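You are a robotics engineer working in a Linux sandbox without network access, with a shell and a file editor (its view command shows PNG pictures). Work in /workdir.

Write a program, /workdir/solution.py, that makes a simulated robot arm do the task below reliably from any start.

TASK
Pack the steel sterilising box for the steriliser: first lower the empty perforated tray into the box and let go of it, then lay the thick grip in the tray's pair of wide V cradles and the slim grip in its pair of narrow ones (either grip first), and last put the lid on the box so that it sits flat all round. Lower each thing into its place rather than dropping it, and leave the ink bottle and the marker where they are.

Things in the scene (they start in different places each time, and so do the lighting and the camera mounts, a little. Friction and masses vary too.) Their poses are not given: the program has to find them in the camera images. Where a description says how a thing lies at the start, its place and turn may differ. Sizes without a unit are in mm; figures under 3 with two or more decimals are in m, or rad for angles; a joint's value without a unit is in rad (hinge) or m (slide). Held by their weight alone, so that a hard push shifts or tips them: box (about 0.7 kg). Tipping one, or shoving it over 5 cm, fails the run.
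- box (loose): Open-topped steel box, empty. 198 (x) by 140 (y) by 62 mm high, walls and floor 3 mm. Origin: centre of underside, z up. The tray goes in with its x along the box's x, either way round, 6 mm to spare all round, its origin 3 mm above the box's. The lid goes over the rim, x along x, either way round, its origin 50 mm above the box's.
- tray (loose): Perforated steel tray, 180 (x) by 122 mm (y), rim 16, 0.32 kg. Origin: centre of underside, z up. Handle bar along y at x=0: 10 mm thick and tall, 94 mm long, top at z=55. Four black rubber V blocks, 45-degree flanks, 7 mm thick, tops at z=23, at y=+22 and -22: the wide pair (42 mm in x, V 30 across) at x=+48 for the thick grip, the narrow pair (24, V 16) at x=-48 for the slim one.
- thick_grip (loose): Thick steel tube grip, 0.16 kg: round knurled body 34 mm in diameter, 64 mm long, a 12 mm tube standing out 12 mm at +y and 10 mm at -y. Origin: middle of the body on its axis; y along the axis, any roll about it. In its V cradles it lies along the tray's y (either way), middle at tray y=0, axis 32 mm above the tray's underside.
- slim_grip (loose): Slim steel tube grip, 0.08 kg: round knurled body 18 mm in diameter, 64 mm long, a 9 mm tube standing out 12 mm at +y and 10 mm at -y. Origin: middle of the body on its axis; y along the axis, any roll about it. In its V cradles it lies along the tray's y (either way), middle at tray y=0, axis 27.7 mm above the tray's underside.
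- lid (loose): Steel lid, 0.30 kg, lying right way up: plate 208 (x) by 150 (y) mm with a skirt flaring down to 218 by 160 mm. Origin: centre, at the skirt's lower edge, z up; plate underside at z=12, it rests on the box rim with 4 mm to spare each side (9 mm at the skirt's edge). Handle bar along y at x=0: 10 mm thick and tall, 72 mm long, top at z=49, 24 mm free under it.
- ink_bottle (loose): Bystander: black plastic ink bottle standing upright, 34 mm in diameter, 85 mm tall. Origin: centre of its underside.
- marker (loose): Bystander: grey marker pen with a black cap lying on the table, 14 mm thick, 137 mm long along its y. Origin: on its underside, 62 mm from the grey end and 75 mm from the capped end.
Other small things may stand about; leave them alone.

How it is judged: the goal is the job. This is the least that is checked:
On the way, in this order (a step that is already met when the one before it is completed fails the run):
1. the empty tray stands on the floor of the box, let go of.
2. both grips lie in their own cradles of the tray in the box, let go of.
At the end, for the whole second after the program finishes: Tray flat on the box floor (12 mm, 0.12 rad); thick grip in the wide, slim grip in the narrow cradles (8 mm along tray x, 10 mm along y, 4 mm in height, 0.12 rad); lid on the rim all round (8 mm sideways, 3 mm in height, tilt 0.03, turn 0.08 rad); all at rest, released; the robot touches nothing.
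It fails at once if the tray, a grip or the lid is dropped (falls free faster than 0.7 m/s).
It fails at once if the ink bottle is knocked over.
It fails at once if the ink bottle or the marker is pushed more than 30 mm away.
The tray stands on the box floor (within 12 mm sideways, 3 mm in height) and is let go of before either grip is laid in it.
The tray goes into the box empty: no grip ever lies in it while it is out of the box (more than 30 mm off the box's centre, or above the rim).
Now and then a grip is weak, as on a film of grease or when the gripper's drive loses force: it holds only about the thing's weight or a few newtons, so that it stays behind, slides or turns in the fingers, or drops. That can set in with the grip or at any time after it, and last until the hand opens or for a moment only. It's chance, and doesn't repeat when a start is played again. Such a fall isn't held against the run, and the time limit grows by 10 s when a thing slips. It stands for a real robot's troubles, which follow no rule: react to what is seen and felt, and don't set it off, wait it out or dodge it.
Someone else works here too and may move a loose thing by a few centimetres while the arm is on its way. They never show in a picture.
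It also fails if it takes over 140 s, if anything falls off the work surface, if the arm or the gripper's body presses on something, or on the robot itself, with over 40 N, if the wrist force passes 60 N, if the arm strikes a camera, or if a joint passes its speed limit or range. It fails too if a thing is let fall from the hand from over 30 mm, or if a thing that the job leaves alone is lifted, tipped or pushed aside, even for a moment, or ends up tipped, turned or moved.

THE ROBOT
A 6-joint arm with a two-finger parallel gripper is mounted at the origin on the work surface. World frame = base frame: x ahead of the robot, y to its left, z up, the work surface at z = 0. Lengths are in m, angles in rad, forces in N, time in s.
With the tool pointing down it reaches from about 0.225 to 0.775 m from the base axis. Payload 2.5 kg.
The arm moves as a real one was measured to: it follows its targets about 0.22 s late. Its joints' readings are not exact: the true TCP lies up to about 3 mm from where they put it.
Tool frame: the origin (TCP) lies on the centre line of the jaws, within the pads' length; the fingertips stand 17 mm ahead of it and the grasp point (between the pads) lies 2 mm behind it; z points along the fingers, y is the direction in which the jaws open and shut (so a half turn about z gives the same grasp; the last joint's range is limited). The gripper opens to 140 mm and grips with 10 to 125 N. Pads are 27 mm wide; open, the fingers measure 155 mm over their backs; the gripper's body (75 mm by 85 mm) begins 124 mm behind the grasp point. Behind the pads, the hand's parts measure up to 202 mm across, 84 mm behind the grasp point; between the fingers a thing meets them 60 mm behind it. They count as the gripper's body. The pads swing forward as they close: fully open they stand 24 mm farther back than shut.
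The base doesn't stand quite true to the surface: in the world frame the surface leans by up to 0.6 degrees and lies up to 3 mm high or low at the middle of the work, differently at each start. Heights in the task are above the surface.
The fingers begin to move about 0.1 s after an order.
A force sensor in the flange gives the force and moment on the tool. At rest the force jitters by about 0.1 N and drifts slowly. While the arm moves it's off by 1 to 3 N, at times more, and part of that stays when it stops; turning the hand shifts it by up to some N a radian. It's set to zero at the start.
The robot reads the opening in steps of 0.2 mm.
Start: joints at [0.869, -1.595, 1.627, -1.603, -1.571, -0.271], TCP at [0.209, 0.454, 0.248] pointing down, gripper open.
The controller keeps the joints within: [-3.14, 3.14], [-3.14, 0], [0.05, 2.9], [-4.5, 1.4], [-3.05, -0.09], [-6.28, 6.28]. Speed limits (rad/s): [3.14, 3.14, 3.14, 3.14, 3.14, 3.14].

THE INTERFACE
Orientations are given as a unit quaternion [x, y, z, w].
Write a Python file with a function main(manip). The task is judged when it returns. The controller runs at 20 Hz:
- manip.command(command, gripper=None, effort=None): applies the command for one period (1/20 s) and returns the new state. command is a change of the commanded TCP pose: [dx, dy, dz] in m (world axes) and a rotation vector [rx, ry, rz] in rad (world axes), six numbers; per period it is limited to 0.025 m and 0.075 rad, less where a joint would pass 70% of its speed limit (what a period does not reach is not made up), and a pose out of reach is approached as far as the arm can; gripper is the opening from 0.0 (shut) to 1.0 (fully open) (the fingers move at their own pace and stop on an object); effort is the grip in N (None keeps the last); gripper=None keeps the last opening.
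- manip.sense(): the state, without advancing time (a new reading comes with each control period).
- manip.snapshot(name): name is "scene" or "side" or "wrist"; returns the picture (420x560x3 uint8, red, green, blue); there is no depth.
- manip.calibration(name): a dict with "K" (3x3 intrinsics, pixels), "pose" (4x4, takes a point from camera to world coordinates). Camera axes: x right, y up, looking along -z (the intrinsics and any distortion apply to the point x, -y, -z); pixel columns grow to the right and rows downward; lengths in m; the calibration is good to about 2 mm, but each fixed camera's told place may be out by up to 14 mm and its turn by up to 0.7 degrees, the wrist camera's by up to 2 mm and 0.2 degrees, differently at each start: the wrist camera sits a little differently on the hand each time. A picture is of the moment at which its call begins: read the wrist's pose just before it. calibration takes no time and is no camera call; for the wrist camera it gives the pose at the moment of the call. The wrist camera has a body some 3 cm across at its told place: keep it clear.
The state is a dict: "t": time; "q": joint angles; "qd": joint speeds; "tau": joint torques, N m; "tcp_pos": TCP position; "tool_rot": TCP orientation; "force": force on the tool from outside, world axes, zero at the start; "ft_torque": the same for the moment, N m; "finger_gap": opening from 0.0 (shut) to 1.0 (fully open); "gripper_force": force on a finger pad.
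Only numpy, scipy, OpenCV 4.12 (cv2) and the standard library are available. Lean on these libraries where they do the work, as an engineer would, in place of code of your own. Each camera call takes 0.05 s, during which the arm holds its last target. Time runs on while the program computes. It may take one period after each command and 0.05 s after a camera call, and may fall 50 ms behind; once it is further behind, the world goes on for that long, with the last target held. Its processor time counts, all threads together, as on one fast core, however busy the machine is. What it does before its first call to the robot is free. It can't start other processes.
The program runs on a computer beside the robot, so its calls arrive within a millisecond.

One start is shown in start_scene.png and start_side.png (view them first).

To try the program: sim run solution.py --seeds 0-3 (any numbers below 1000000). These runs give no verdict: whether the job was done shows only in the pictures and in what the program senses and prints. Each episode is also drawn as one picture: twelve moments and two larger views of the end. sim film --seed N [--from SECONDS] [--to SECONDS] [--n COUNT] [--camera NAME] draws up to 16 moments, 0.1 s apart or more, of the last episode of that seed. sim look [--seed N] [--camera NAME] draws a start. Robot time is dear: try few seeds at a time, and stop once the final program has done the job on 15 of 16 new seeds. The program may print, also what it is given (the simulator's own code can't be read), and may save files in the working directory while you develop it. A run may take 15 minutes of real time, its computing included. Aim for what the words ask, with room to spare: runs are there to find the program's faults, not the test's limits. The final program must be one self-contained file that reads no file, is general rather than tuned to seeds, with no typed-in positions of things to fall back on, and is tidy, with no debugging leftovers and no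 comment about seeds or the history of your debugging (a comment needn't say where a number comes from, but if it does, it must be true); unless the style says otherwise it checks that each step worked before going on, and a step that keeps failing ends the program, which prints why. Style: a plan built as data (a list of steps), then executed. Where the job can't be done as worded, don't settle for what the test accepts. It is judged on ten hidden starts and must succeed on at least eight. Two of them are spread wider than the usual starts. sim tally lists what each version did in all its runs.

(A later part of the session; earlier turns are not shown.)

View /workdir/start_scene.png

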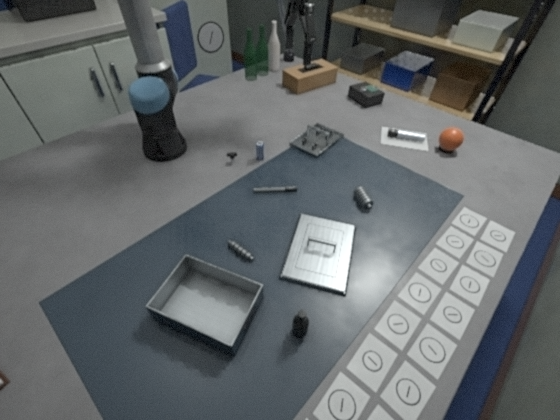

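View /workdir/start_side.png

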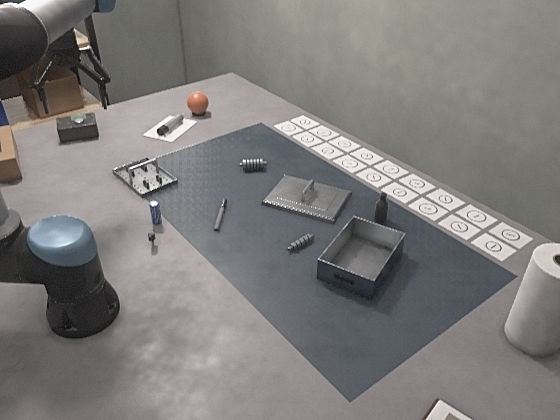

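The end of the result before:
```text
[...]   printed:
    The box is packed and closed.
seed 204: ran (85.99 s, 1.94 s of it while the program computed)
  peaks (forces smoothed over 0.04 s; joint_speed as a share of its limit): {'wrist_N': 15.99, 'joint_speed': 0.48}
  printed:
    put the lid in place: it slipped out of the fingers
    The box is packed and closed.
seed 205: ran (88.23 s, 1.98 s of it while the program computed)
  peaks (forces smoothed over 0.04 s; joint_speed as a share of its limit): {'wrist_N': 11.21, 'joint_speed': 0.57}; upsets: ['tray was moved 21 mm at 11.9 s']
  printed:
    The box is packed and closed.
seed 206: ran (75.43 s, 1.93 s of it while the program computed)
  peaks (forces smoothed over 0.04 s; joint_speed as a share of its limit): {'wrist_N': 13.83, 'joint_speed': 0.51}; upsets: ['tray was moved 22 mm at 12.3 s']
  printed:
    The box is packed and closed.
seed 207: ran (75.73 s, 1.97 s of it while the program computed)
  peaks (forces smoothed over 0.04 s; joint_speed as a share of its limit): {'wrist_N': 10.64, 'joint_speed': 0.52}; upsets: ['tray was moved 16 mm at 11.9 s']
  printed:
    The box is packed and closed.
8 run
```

```bash
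cd /workdir; sim run solution.py --seeds 208-215 | grep -v drawn; python3 - <<'E'
import cv2,glob,numpy as np
ims=[]
for s in range(200,216):
    im=cv2.imread(sorted(glob.glob(f'pics/film_*_{s}.png'))[-1])[675:];im=cv2.resize(im,None,fx=.75,fy=.75,interpolation=cv2.INTER_AREA);cv2.putText(im,str(s),(5,40),0,.8,(0,255,255),2);ims.append(im)
for j,n in enumerate(('m.png','m2.png')): cv2.imwrite(n,np.vstack([np.hstack(ims[i:i+2]) for i in range(8*j,8*j+8,2)]))
E
```

View /workdir/m.png

View /workdir/m2.png

```text
seed 208: ran (75.53 s, 1.97 s of it while the program computed)
  peaks (forces smoothed over 0.04 s; joint_speed as a share of its limit): {'wrist_N': 14.2, 'joint_speed': 0.63}
  printed:
    The box is packed and closed.
seed 209: ran (90.36 s, 1.96 s of it while the program computed)
  peaks (forces smoothed over 0.04 s; joint_speed as a share of its limit): {'wrist_N': 17.83, 'joint_speed': 0.6}
  printed:
    put the lid in place: it does not sit in its place
    put the lid in place: it does not sit in its place
    The box is packed and closed.
seed 210: ran (92.22 s, 2.37 s of it while the program computed)
  peaks (forces smoothed over 0.04 s; joint_speed as a share of its limit): {'wrist_N': 13.4, 'joint_speed': 0.53}; upsets: ['tray was moved 23 mm at 11.9 s']
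  printed:
    put the slim_grip in place: it slipped out of the fingers
    The box is packed and closed.
seed 211: ran (73.77 s, 1.97 s of it while the program computed)
  peaks (forces smoothed over 0.04 s; joint_speed as a share of its limit): {'wrist_N': 15.11, 'joint_speed': 0.57}; upsets: ['tray was moved 22 mm at 11.1 s']
  printed:
    The box is packed and closed.
seed 212: ran (73.34 s, 1.89 s of it while the program computed)
  peaks (forces smoothed over 0.04 s; joint_speed as a share of its limit): {'wrist_N': 19.47, 'joint_speed': 0.57}
  printed:
    The box is packed and closed.
seed 213: ran (71.68 s, 1.88 s of it while the program computed)
  peaks (forces smoothed over 0.04 s; joint_speed as a share of its limit): {'wrist_N': 11.84, 'joint_speed': 0.57}
  printed:
    The box is packed and closed.
seed 214: ran (73.48 s, 1.93 s of it while the program computed)
  peaks (forces smoothed over 0.04 s; joint_speed as a share of its limit): {'wrist_N': 13.99, 'joint_speed': 0.37}; upsets: ['tray was moved 24 mm at 12.1 s']
  printed:
    The box is packed and closed.
seed 215: ran (79.48 s, 1.97 s of it while the program computed)
  peaks (forces smoothed over 0.04 s; joint_speed as a share of its limit): {'wrist_N': 9.42, 'joint_speed': 0.56}; upsets: ['tray was moved 25 mm at 10.7 s']
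  printed:
    put the tray in place: it slipped out of the fingers
    The box is packed and closed.
8 run
```

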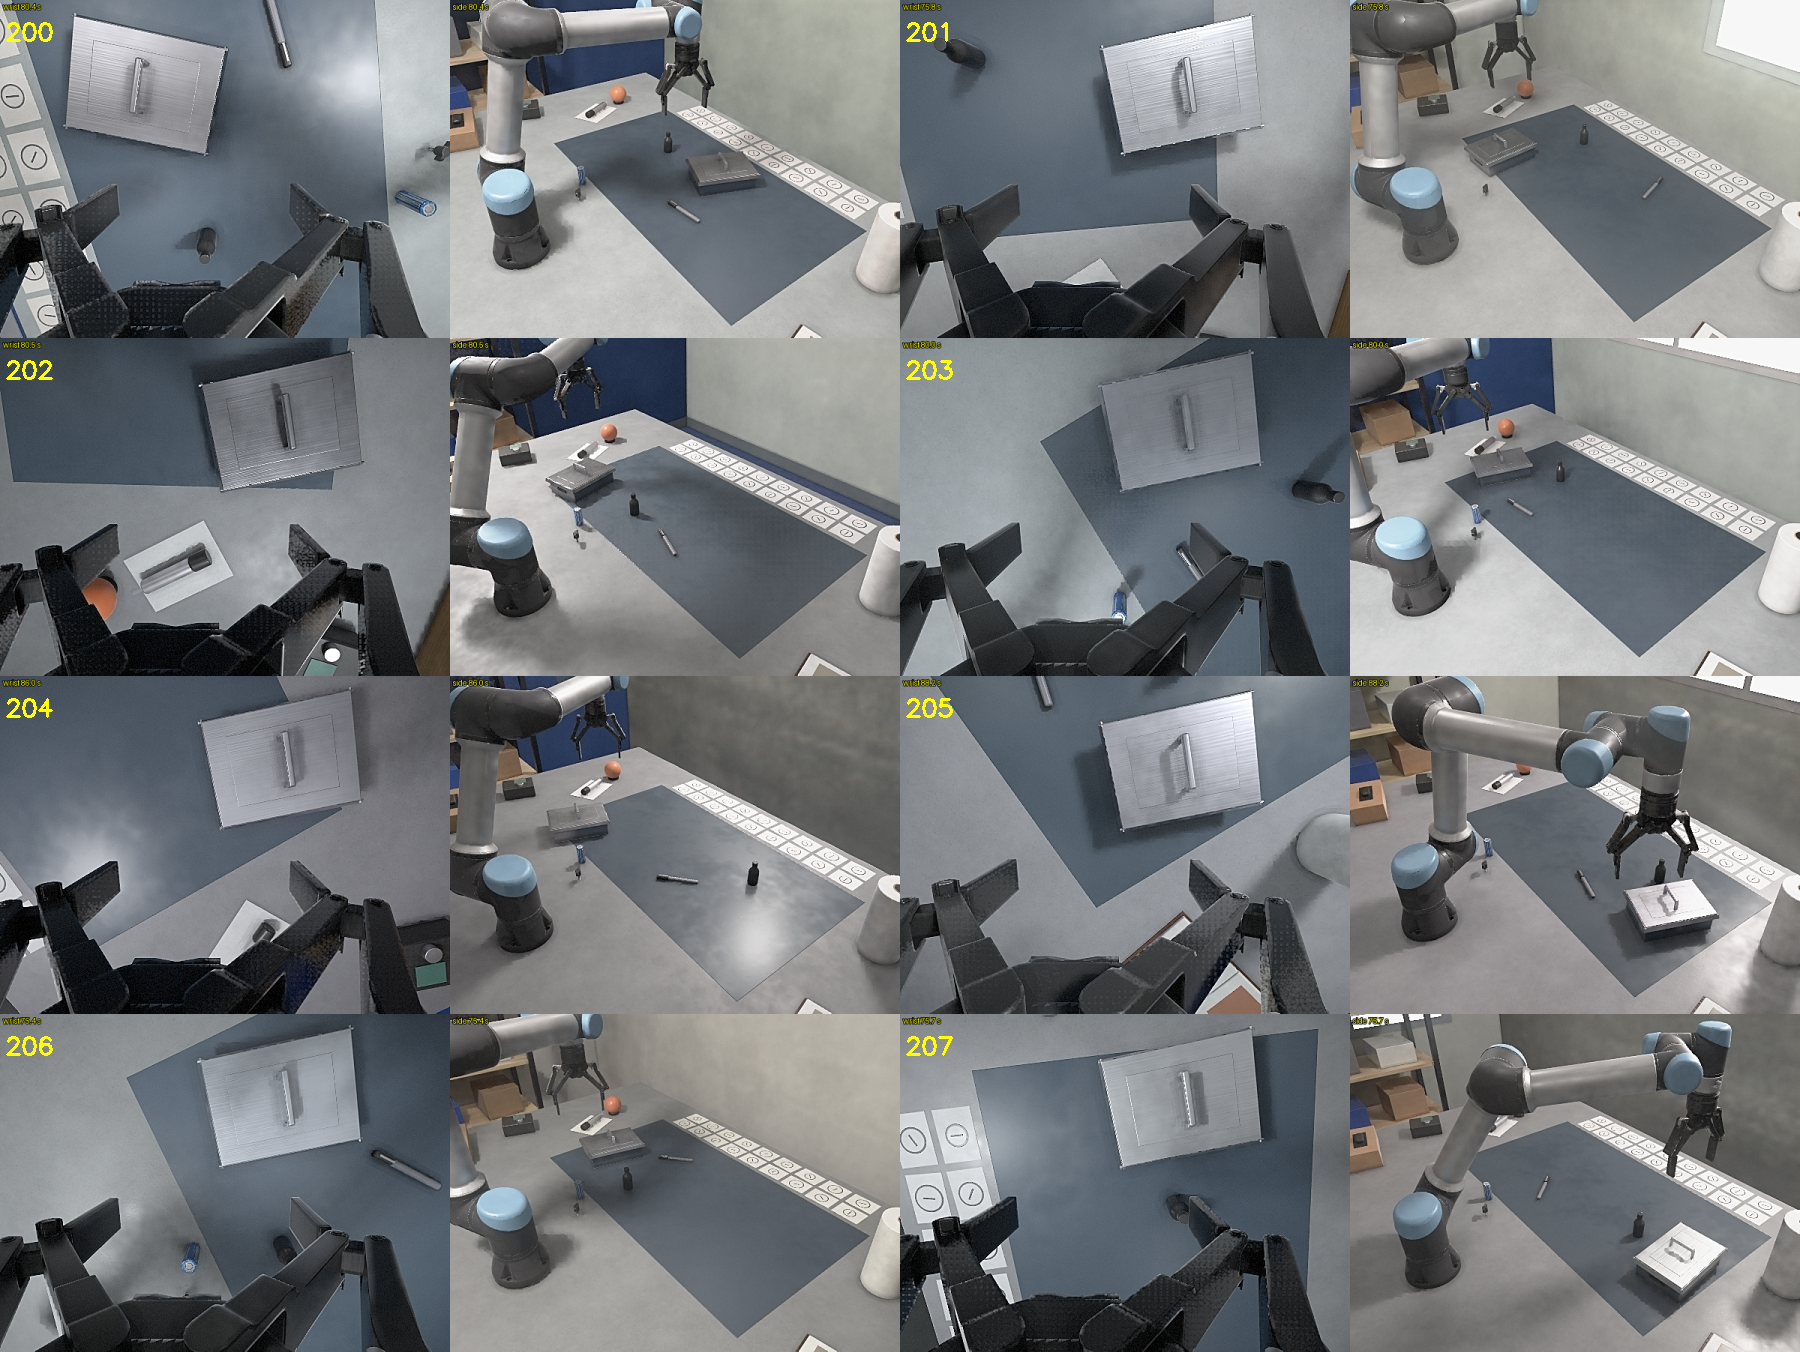

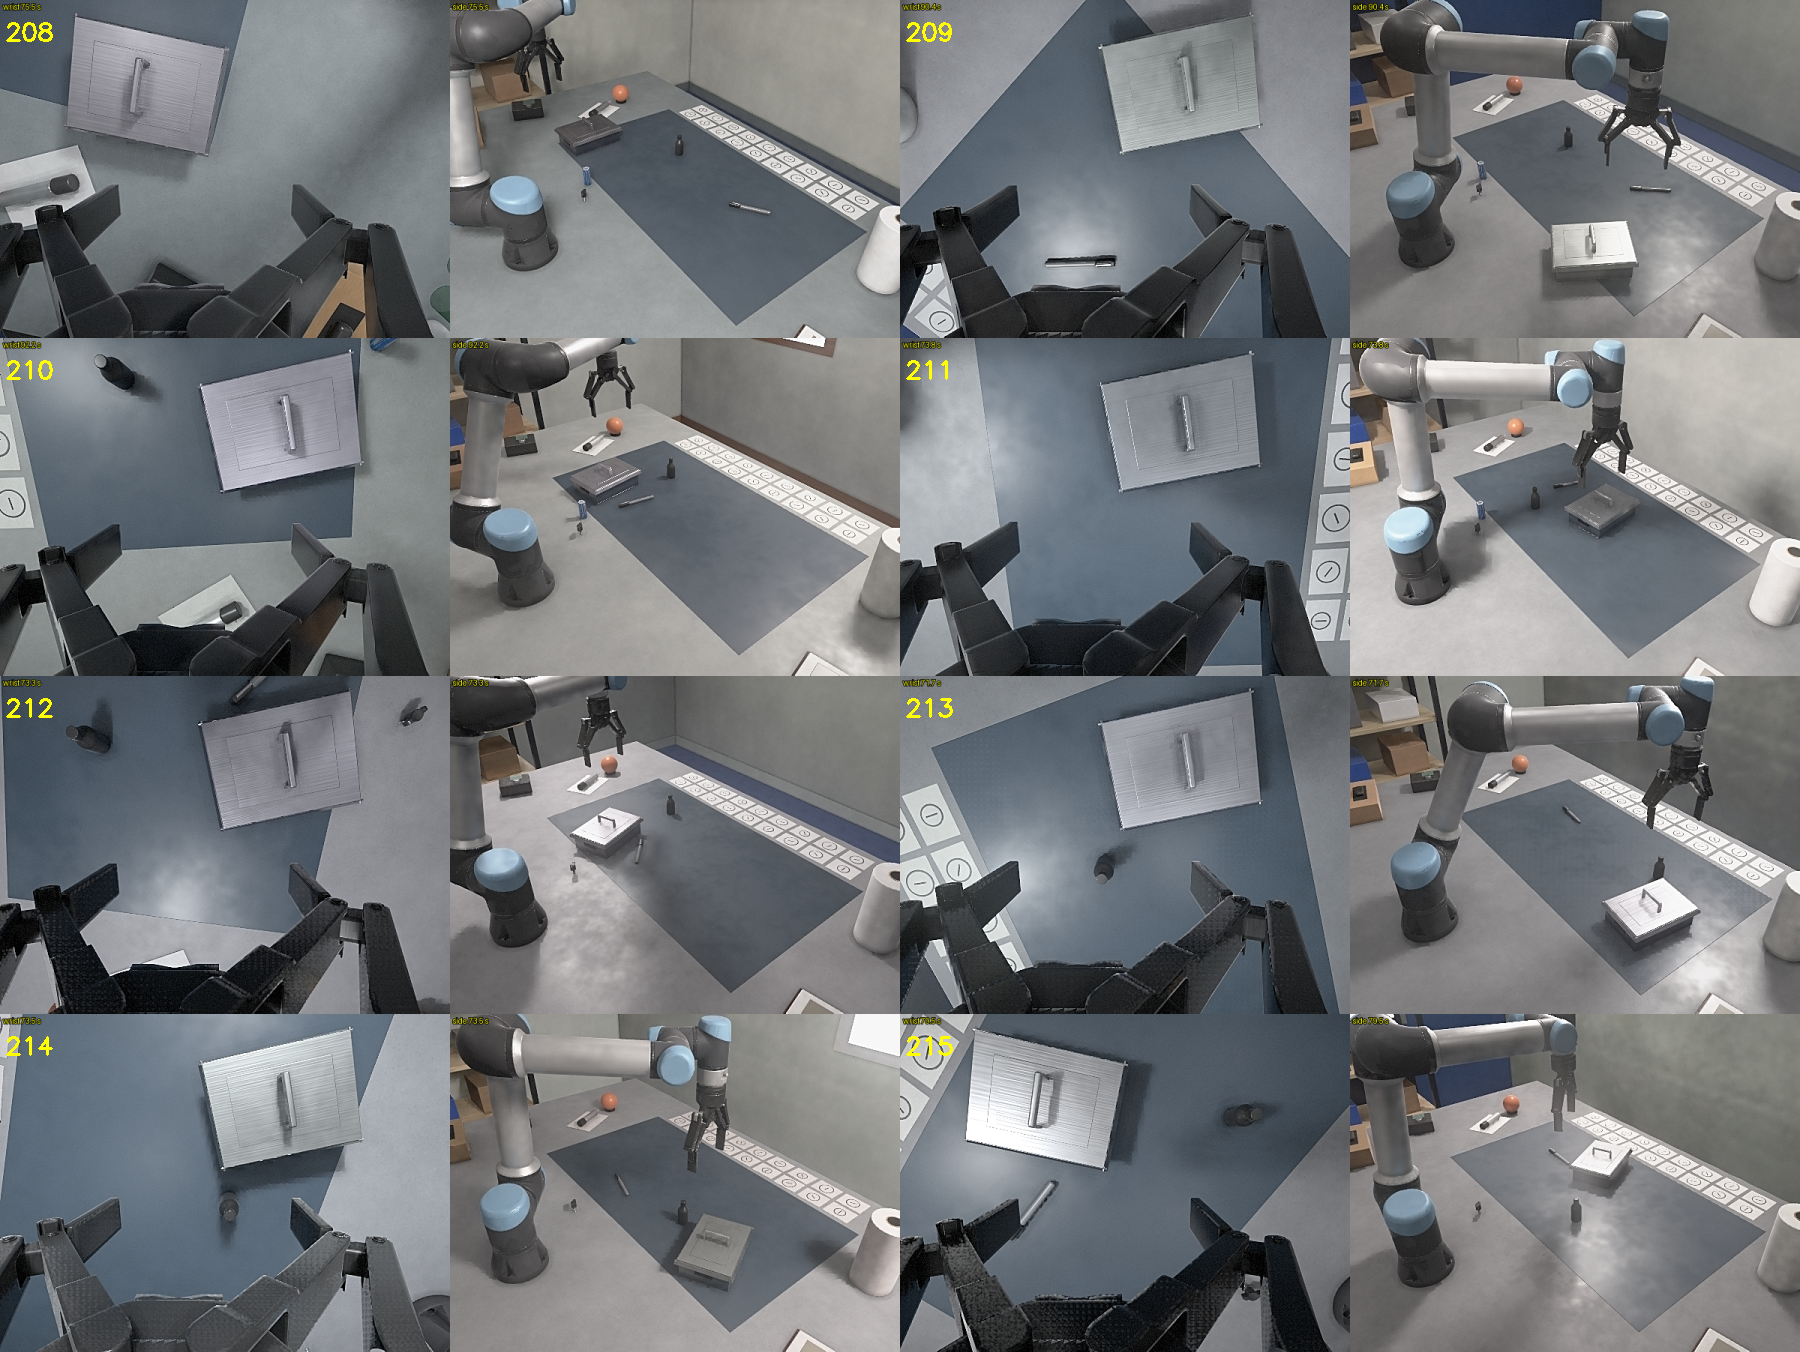

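```bash
cd /workdir; a=$(sim film --seed 209 --from 64 --to 90 --n 12 --camera wrist | awk '{print $NF}'); b=$(sim film --seed 210 --from 48 --to 76 --n 12 --camera wrist| awk '{print $NF}'); l=""; for s in 201 212 214 215; do l="$l $(sim look --seed $s --camera side | awk '{print $NF}')"; done
python3 - $a $b $l <<'E'
import sys,cv2,numpy as np
i=[cv2.imread(f) for f in sys.argv[1:]];r=[i[0],i[1],np.hstack(i[2:])]
cv2.imwrite('m.png',np.vstack([cv2.resize(x,(1400,x.shape[0]*1400//x.shape[1])) for x in r]))
E
sim tally | tail -15; grep -niE 'seed|debug|pickle|open\(' solution.py; wc -l solution.py
```

View /workdir/m.png

```text
versions 1-1: 1 runs
version 2, dev/collect.py: 6 runs, on seeds 0-5; peak wrist force 1 N, highest fall 0 mm, largest shift of a thing to be left alone 0 mm
version 3, dev/dbg.py: 1 runs, on seeds 0; peak wrist force 46 N, highest fall 16 mm, largest shift of a thing to be left alone 0 mm
version 4, dev/dbg.py: 3 runs, on seeds 0-2; peak wrist force 8 N, highest fall 0 mm, largest shift of a thing to be left alone 0 mm
version 5, dev/dbg.py: 1 runs, on seeds 1; peak wrist force 14 N, highest fall 0 mm, largest shift of a thing to be left alone 0 mm
version 6, dev/dbg.py: 6 runs, on seeds 2-7; peak wrist force 19 N, highest fall 0 mm, largest shift of a thing to be left alone 0 mm
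version 7, dev/drop.py: 6 runs, on seeds 8-13; peak wrist force 32 N, highest fall 193 mm, largest shift of a thing to be left alone 0 mm
version 8, dev/drop.py: 6 runs, on seeds 8,10-11,13-15; peak wrist force 15 N, highest fall 113 mm, largest shift of a thing to be left alone 2 mm
version 9, dev/drop.py: 4 runs, on seeds 15-18; peak wrist force 30 N, highest fall 137 mm, largest shift of a thing to be left alone 2 mm
version 10, solution.py: 8 runs, on seeds 100-107; peak wrist force 14 N, highest fall 0 mm, largest shift of a thing to be left alone 0 mm
version 11, dev/dbg.py: 1 runs, on seeds 106; peak wrist force 9 N, highest fall 0 mm, largest shift of a thing to be left alone 0 mm
version 12, dev/blind.py: 1 runs, on seeds 106; peak wrist force 13 N, highest fall 0 mm, largest shift of a thing to be left alone 0 mm
version 13, solution.py as it stands: 16 runs, on seeds 200-215; peak wrist force 20 N, highest fall 0 mm, largest shift of a thing to be left alone 0 mm
1135 solution.py
```

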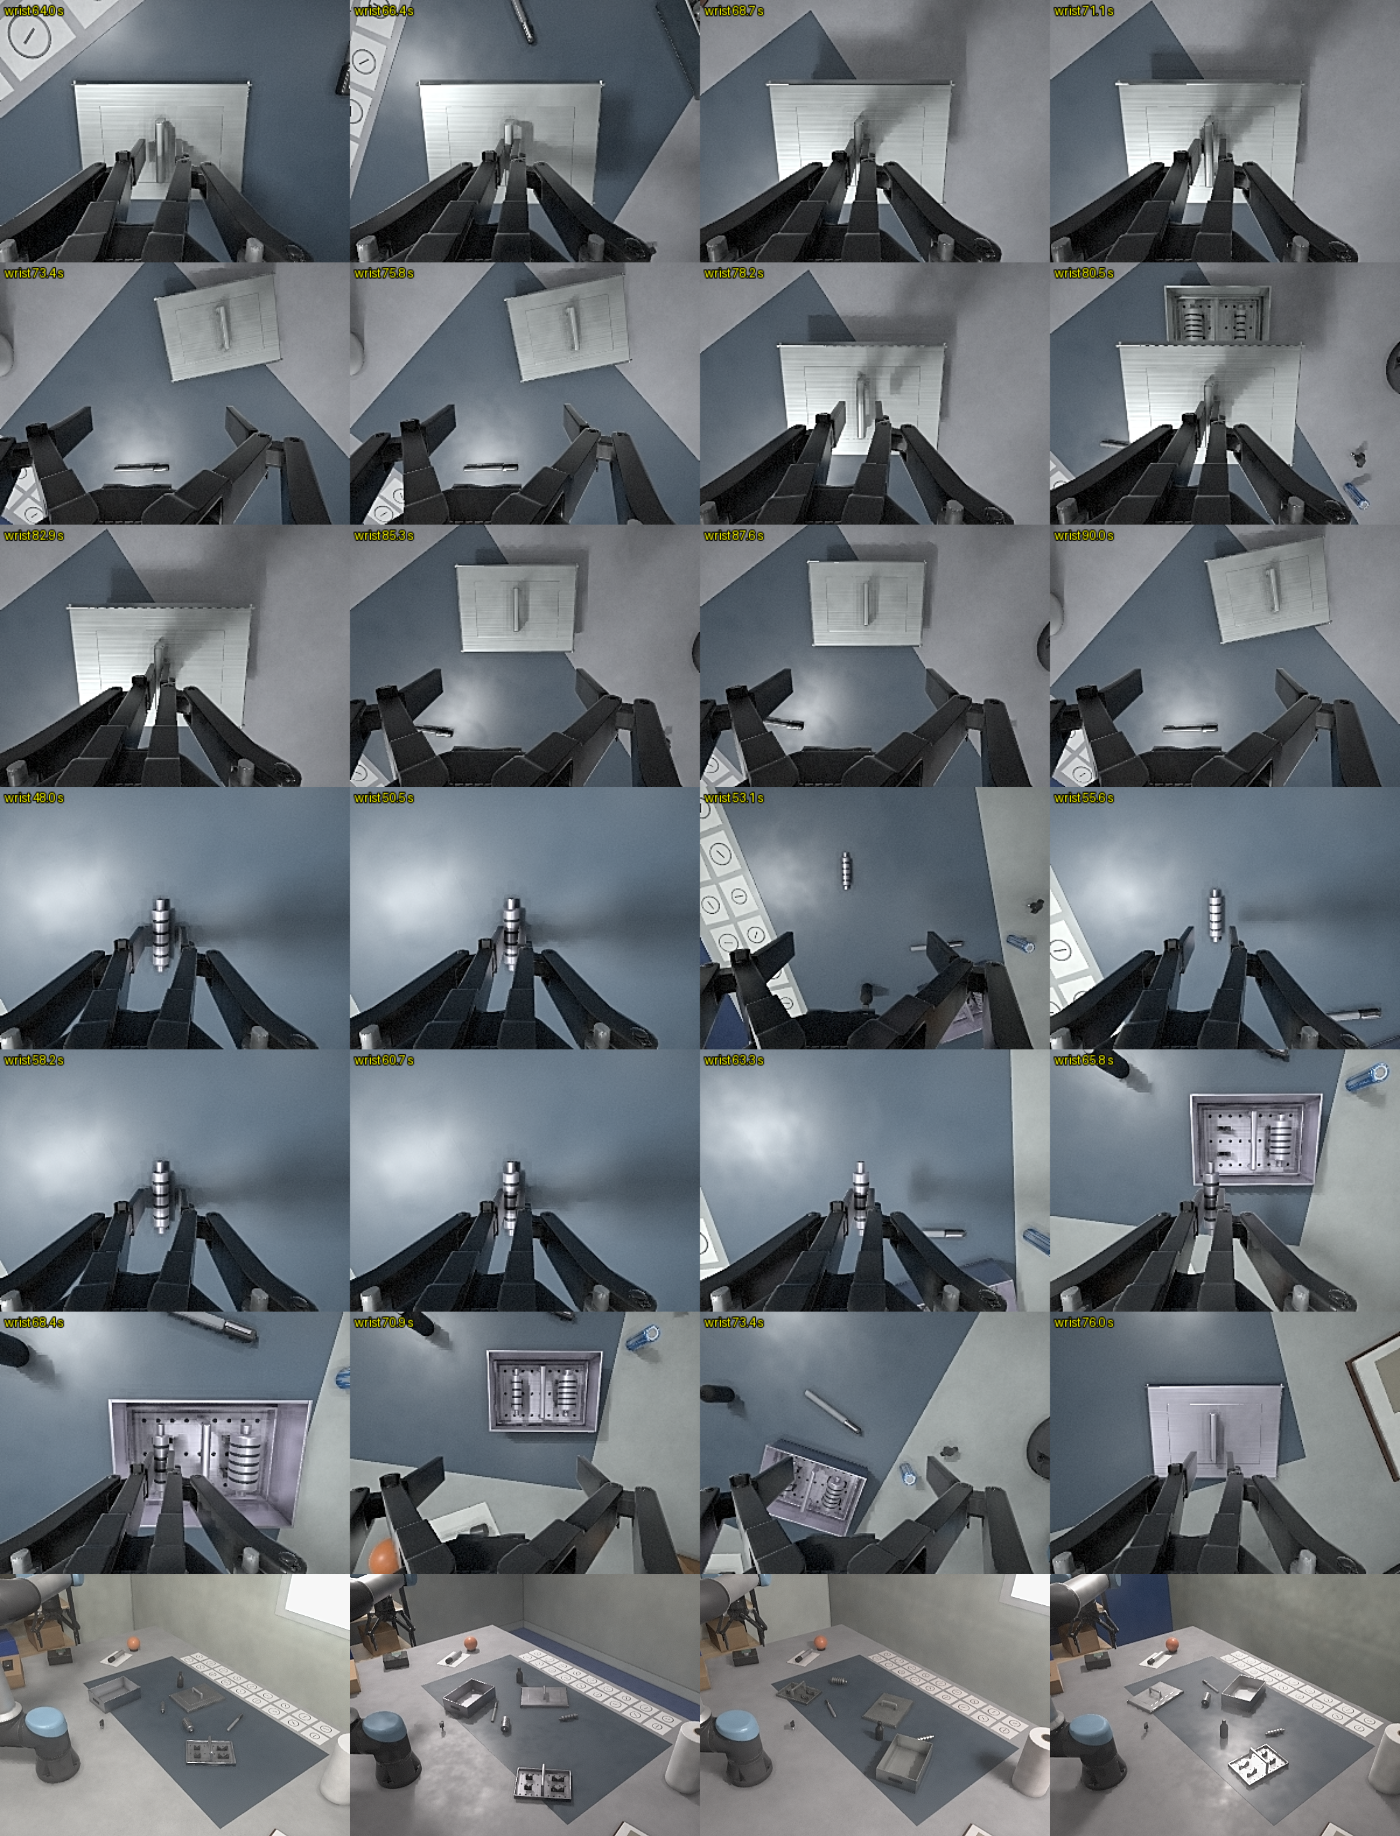

